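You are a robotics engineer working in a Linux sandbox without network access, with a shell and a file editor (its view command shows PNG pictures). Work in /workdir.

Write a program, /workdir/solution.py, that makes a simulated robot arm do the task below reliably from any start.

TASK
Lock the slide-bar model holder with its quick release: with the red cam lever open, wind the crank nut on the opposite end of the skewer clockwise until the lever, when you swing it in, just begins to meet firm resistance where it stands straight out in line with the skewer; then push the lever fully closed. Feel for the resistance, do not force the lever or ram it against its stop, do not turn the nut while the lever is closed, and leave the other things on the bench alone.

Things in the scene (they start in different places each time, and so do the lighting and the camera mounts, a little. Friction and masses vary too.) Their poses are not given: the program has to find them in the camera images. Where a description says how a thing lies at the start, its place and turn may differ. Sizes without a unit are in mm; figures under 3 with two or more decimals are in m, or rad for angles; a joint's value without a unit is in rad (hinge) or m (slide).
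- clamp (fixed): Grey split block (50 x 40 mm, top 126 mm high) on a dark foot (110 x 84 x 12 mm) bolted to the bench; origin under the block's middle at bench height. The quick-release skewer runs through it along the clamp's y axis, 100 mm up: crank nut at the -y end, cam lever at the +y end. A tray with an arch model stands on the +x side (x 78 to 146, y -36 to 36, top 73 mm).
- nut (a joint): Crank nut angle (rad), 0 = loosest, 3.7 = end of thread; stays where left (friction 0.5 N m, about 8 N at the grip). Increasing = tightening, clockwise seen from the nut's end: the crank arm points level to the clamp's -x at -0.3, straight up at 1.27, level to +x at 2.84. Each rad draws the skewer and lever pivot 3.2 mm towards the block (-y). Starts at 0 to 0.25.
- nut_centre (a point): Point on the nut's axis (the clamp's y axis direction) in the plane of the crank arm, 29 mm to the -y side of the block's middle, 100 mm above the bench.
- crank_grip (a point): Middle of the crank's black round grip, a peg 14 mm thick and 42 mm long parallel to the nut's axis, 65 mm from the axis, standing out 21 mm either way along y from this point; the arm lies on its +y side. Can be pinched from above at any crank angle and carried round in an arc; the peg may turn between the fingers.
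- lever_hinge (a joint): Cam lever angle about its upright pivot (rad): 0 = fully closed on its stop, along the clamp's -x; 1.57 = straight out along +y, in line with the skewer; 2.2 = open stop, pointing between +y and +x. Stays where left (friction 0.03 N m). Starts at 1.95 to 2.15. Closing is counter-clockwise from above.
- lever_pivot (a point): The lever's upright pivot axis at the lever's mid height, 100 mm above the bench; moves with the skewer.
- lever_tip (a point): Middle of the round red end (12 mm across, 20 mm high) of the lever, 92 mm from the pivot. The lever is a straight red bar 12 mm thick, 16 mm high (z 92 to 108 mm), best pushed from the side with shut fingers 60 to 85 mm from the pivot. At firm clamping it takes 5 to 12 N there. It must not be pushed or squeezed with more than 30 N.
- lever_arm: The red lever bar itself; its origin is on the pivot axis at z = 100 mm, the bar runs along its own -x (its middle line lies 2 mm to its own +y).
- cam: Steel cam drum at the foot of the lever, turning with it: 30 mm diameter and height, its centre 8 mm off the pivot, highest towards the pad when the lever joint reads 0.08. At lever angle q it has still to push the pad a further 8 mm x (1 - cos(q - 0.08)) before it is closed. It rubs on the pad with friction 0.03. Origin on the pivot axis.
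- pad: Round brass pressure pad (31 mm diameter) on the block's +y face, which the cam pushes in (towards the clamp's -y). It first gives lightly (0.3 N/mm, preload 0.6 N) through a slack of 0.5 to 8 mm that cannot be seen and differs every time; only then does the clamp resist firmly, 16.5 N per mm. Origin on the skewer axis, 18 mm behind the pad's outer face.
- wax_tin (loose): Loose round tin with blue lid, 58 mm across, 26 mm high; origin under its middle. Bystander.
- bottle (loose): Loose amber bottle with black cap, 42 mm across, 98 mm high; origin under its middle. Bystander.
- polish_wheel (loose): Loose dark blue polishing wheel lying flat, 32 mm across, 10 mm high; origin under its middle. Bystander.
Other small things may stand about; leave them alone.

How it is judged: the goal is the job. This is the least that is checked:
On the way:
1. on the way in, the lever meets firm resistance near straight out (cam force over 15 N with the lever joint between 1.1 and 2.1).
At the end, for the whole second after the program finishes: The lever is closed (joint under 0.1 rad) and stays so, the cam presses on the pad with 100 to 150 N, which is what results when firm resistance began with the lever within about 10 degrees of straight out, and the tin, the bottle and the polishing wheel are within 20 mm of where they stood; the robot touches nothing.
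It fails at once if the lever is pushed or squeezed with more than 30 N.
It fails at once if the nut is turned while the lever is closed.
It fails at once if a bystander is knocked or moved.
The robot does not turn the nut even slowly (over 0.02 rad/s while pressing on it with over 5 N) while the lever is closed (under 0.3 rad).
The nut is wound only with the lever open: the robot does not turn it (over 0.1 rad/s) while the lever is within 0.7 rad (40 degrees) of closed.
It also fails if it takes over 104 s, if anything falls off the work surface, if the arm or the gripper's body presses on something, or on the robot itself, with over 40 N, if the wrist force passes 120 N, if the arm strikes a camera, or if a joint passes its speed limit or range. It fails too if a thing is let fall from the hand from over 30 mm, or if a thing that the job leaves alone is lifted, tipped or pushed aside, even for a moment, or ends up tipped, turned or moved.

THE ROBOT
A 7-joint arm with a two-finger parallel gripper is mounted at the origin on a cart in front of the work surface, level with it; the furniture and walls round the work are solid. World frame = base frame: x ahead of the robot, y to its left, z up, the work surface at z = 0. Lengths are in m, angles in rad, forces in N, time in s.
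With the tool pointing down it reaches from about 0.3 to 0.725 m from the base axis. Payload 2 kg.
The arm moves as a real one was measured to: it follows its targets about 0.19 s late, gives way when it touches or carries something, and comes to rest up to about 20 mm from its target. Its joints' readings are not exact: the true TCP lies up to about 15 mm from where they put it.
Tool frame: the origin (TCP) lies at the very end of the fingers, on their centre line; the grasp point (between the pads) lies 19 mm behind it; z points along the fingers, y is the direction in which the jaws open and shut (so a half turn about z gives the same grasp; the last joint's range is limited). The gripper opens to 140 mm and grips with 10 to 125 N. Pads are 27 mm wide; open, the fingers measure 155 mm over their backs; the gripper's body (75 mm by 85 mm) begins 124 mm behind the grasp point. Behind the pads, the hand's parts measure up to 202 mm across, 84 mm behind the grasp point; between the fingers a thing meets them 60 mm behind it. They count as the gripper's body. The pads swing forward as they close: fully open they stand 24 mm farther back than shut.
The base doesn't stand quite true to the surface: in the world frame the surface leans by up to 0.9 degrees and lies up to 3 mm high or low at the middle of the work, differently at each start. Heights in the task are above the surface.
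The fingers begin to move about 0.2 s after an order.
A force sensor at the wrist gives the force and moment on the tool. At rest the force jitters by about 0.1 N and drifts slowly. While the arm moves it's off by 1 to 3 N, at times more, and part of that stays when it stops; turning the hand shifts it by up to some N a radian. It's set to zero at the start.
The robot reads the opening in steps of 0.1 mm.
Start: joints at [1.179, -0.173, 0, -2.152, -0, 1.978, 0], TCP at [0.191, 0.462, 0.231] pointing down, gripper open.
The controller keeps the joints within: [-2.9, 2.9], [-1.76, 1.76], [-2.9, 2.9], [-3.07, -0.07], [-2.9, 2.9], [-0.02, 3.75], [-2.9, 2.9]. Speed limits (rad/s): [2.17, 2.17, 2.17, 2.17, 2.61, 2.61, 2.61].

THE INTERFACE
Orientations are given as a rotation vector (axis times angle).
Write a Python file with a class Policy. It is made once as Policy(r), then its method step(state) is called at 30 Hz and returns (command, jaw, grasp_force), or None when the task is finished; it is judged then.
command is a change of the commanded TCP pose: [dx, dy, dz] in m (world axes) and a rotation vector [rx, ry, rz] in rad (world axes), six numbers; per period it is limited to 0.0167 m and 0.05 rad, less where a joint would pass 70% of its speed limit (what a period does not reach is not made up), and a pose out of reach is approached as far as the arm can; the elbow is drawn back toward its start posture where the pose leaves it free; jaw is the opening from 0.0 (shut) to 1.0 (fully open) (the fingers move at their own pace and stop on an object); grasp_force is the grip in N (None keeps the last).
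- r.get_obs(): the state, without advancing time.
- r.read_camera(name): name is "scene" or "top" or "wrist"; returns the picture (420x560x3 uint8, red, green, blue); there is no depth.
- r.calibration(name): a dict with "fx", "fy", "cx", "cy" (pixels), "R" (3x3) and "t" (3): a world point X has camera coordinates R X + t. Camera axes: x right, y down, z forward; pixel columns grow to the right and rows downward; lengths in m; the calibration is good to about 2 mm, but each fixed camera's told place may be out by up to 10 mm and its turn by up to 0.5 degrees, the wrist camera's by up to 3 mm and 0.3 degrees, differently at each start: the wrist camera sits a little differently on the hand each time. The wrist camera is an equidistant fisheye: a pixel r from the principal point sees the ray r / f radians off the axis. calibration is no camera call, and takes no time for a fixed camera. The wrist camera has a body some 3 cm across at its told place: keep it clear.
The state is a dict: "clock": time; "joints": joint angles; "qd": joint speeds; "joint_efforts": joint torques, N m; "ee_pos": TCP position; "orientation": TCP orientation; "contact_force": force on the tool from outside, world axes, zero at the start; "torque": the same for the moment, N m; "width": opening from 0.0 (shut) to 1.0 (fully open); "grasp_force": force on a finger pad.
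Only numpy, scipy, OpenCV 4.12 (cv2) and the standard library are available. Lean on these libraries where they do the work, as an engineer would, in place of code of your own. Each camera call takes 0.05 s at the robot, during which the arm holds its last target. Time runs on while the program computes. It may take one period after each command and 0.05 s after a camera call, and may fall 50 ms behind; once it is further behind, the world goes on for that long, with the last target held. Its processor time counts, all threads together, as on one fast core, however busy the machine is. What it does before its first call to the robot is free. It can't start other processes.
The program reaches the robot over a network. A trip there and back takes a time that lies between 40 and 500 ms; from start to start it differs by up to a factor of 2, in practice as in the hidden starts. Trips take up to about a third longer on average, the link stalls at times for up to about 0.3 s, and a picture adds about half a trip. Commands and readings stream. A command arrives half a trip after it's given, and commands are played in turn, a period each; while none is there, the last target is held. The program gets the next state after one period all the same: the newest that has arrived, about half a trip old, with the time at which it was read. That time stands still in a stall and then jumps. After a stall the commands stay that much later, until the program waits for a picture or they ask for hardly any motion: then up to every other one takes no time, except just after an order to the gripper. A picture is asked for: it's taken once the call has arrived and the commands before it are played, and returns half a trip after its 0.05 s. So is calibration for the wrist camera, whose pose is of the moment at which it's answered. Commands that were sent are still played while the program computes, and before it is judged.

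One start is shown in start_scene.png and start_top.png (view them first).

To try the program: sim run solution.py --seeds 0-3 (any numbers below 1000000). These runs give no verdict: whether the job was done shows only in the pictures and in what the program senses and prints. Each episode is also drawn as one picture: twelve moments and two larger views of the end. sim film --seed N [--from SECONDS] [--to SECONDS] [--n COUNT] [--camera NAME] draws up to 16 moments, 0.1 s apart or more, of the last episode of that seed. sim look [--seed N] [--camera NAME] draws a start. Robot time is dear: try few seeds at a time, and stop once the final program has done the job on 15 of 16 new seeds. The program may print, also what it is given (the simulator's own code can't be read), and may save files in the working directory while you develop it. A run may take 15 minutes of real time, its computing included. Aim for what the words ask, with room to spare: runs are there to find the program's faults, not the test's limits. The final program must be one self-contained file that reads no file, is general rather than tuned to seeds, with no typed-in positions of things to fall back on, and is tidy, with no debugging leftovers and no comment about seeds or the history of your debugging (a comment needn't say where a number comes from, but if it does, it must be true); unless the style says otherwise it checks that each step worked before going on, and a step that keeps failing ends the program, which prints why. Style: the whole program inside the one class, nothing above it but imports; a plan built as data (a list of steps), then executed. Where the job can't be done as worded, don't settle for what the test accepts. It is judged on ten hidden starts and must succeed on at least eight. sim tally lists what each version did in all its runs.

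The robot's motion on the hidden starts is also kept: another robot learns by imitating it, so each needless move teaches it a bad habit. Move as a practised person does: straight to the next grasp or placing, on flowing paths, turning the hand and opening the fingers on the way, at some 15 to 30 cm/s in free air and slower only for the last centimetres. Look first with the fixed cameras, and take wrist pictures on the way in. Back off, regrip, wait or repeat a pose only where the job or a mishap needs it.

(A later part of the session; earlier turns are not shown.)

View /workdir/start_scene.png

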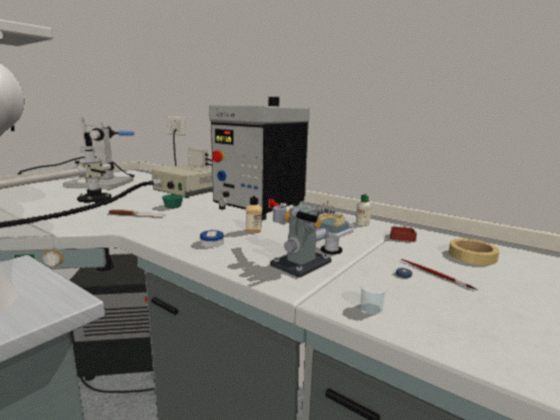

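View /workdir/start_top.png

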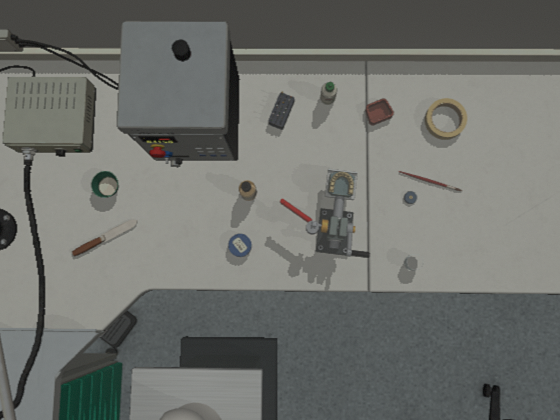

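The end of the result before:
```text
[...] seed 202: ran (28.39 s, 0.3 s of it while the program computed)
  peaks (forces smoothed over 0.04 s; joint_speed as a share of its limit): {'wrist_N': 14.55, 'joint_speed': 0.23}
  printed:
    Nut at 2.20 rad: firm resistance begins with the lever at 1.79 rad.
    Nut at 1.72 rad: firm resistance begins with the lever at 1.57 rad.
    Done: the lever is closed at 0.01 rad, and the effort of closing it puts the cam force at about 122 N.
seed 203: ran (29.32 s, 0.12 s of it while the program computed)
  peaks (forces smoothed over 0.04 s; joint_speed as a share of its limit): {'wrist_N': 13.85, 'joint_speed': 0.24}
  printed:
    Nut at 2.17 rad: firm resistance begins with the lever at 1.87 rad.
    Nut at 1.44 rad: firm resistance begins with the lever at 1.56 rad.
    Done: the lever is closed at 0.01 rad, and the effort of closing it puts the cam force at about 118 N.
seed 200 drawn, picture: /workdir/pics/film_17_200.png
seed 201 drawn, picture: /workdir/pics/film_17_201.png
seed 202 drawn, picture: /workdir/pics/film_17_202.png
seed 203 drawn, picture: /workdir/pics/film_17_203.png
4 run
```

```bash
cd /workdir; sim run solution.py --seeds 204-209 | grep -v drawn
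```

```text
seed 204: ran (27.93 s, 0.2 s of it while the program computed)
  peaks (forces smoothed over 0.04 s; joint_speed as a share of its limit): {'wrist_N': 14.39, 'joint_speed': 0.24}
  printed:
    Nut at 2.22 rad: firm resistance begins with the lever at 1.70 rad.
    Nut at 1.95 rad: firm resistance begins with the lever at 1.57 rad.
    Done: the lever is closed at 0.01 rad, and the effort of closing it puts the cam force at about 122 N.
seed 205: ran (29.4 s, 0.07 s of it while the program computed)
  peaks (forces smoothed over 0.04 s; joint_speed as a share of its limit): {'wrist_N': 14.73, 'joint_speed': 0.23}
  printed:
    Nut at 2.27 rad: firm resistance begins with the lever at 1.20 rad.
    Nut at 2.97 rad: firm resistance begins with the lever at 1.55 rad.
    Done: the lever is closed at 0.01 rad, and the effort of closing it puts the cam force at about 116 N.
seed 206: ran (29.09 s, 0.16 s of it while the program computed)
  peaks (forces smoothed over 0.04 s; joint_speed as a share of its limit): {'wrist_N': 13.99, 'joint_speed': 0.26}
  printed:
    Nut at 2.18 rad: firm resistance begins with the lever at 1.27 rad.
    Nut at 2.72 rad: firm resistance begins with the lever at 1.55 rad.
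    Done: the lever is closed at 0.02 rad, and the effort of closing it puts the cam force at about 113 N.
seed 207: ran (19.5 s, 0.15 s of it while the program computed)
  peaks (forces smoothed over 0.04 s; joint_speed as a share of its limit): {'wrist_N': 14.12, 'joint_speed': 0.22}
  printed:
    Nut at 2.17 rad: firm resistance begins with the lever at 1.54 rad.
    Done: the lever is closed at 0.01 rad, and the effort of closing it puts the cam force at about 118 N.
seed 208: ran (26.53 s, 0.08 s of it while the program computed)
  peaks (forces smoothed over 0.04 s; joint_speed as a share of its limit): {'wrist_N': 13.96, 'joint_speed': 0.32}
  printed:
    Nut at 2.24 rad: firm resistance begins with the lever at 1.48 rad.
    Nut at 2.33 rad: firm resistance begins with the lever at 1.55 rad.
    Done: the lever is closed at 0.01 rad, and the effort of closing it puts the cam force at about 115 N.
seed 209: ran (28.16 s, 0.19 s of it while the program computed)
  peaks (forces smoothed over 0.04 s; joint_speed as a share of its limit): {'wrist_N': 17.0, 'joint_speed': 0.28}
  printed:
    Nut at 2.23 rad: firm resistance begins with the lever at 1.29 rad.
    Nut at 2.87 rad: firm resistance begins with the lever at 1.55 rad.
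    Done: the lever is closed at 0.00 rad, and the effort of closing it puts the cam force at about 120 N.
6 run
```

```bash
cd /workdir; sim run solution.py --seeds 210-215 | grep -v drawn; ls pics | grep _2[01]; sim tally
```

```text
seed 210: ran (28.97 s, 0.16 s of it while the program computed)
  peaks (forces smoothed over 0.04 s; joint_speed as a share of its limit): {'wrist_N': 14.38, 'joint_speed': 0.22}
  printed:
    Nut at 2.19 rad: firm resistance begins with the lever at 1.80 rad.
    Nut at 1.69 rad: firm resistance begins with the lever at 1.56 rad.
    Done: the lever is closed at 0.01 rad, and the effort of closing it puts the cam force at about 120 N.
seed 211: ran (27.96 s, 0.21 s of it while the program computed)
  peaks (forces smoothed over 0.04 s; joint_speed as a share of its limit): {'wrist_N': 15.82, 'joint_speed': 0.26}
  printed:
    Nut at 2.19 rad: firm resistance begins with the lever at 1.41 rad.
    Nut at 2.53 rad: firm resistance begins with the lever at 1.57 rad.
    Done: the lever is closed at 0.00 rad, and the effort of closing it puts the cam force at about 119 N.
seed 212: ran (28.22 s, 0.24 s of it while the program computed)
  peaks (forces smoothed over 0.04 s; joint_speed as a share of its limit): {'wrist_N': 14.16, 'joint_speed': 0.24}
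  printed:
    Nut at 2.17 rad: firm resistance begins with the lever at 1.33 rad.
    Nut at 2.76 rad: firm resistance begins with the lever at 1.55 rad.
    Done: the lever is closed at 0.01 rad, and the effort of closing it puts the cam force at about 120 N.
seed 213: ran (29.82 s, 0.19 s of it while the program computed)
  peaks (forces smoothed over 0.04 s; joint_speed as a share of its limit): {'wrist_N': 16.75, 'joint_speed': 0.23}
  printed:
    Nut at 2.21 rad: firm resistance begins with the lever at 1.14 rad.
    Nut at 3.28 rad: firm resistance begins with the lever at 1.58 rad.
    Done: the lever is closed at 0.01 rad, and the effort of closing it puts the cam force at about 131 N.
seed 214: ran (28.81 s, 0.18 s of it while the program computed)
  peaks (forces smoothed over 0.04 s; joint_speed as a share of its limit): {'wrist_N': 13.31, 'joint_speed': 0.25}
  printed:
    Nut at 2.34 rad: firm resistance begins with the lever at 1.42 rad.
    Nut at 2.70 rad: firm resistance begins with the lever at 1.56 rad.
    Done: the lever is closed at 0.02 rad, and the effort of closing it puts the cam force at about 120 N.
seed 215: ran (28.0 s, 0.12 s of it while the program computed)
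  peaks (forces smoothed over 0.04 s; joint_speed as a share of its limit): {'wrist_N': 14.82, 'joint_speed': 0.22}
  printed:
    Nut at 2.17 rad: firm resistance begins with the lever at 1.76 rad.
    Nut at 1.71 rad: firm resistance begins with the lever at 1.56 rad.
    Done: the lever is closed at 0.01 rad, and the effort of closing it puts the cam force at about 118 N.
6 run
film_17_200.png
film_17_201.png
film_17_202.png
film_17_203.png
film_23_204.png
film_23_205.png
film_23_206.png
film_23_207.png
film_23_208.png
film_23_209.png
film_29_210.png
film_29_211.png
film_29_212.png
film_29_213.png
film_29_214.png
film_29_215.png
look_20.png
look_21.png
version 1, dev/grab.py: 2 runs, on seeds 0-1; peak wrist force 0 N, highest fall 0 mm, largest shift of a thing to be left alone 0 mm
version 2, dev/surv.py: 2 runs, on seeds 0-1; peak wrist force 1 N, highest fall 0 mm, largest shift of a thing to be left alone 0 mm
version 3, dev/logged.py: 1 runs, on seeds 0; peak wrist force 23 N, highest fall 0 mm, largest shift of a thing to be left alone 0 mm
version 4, dev/logged.py: 3 runs, on seeds 0-2; peak wrist force 23 N, highest fall 0 mm, largest shift of a thing to be left alone 0 mm
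version 5, dev/logged.py: 4 runs, on seeds 3-6; peak wrist force 17 N, highest fall 0 mm, largest shift of a thing to be left alone 0 mm
version 6, dev/faulty.py: 1 runs, on seeds 4; peak wrist force 16 N, highest fall 0 mm, largest shift of a thing to be left alone 0 mm
version 7, solution.py as it stands: 16 runs, on seeds 200-215; peak wrist force 17 N, highest fall 0 mm, largest shift of a thing to be left alone 0 mm
```

```bash
cd /workdir; python3 -c "
import cv2,glob,numpy as np
ims=[]
for s in range(200,216):
    im=cv2.imread(glob.glob(f'pics/film_*_{s}.png')[0])[675+90:675+370,200:470]
    im=cv2.resize(im,None,fx=1.6,fy=1.6,interpolation=cv2.INTER_CUBIC); cv2.putText(im,str(s),(5,25),0,.8,(255,0,0),2); ims.append(im)
cv2.imwrite('m.png',np.vstack([np.hstack(ims[i:i+4]) for i in range(0,16,4)]))"; grep -nE "seed|debug|open\(|pickle" solution.py; wc -l solution.py
```

View /workdir/m.png

```text
694 solution.py
```

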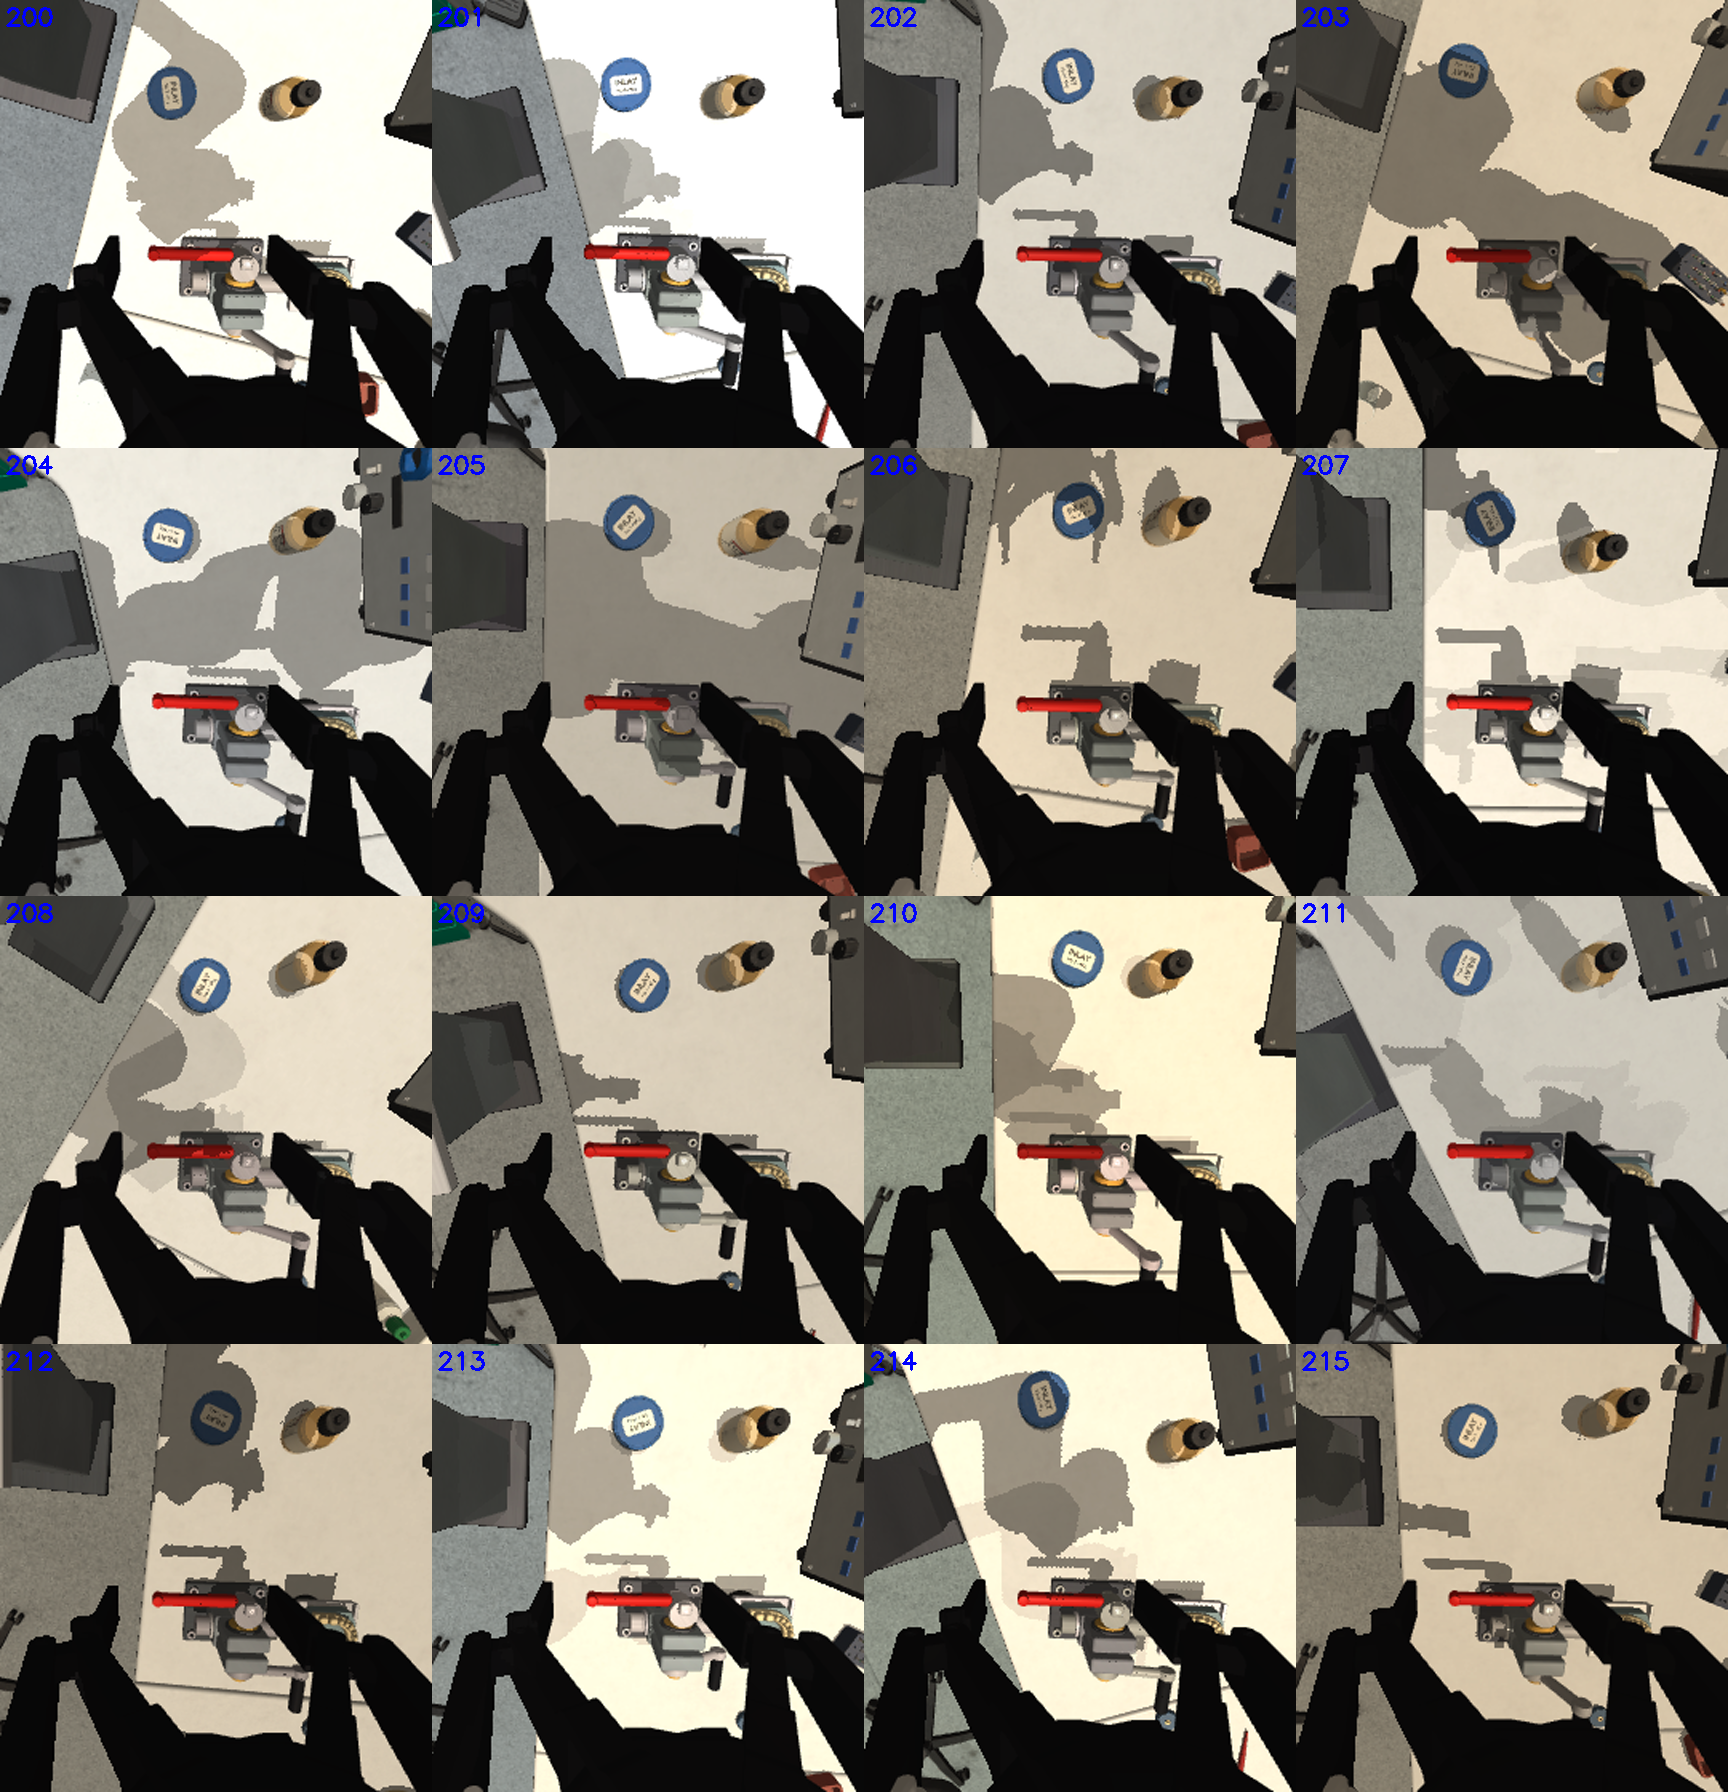

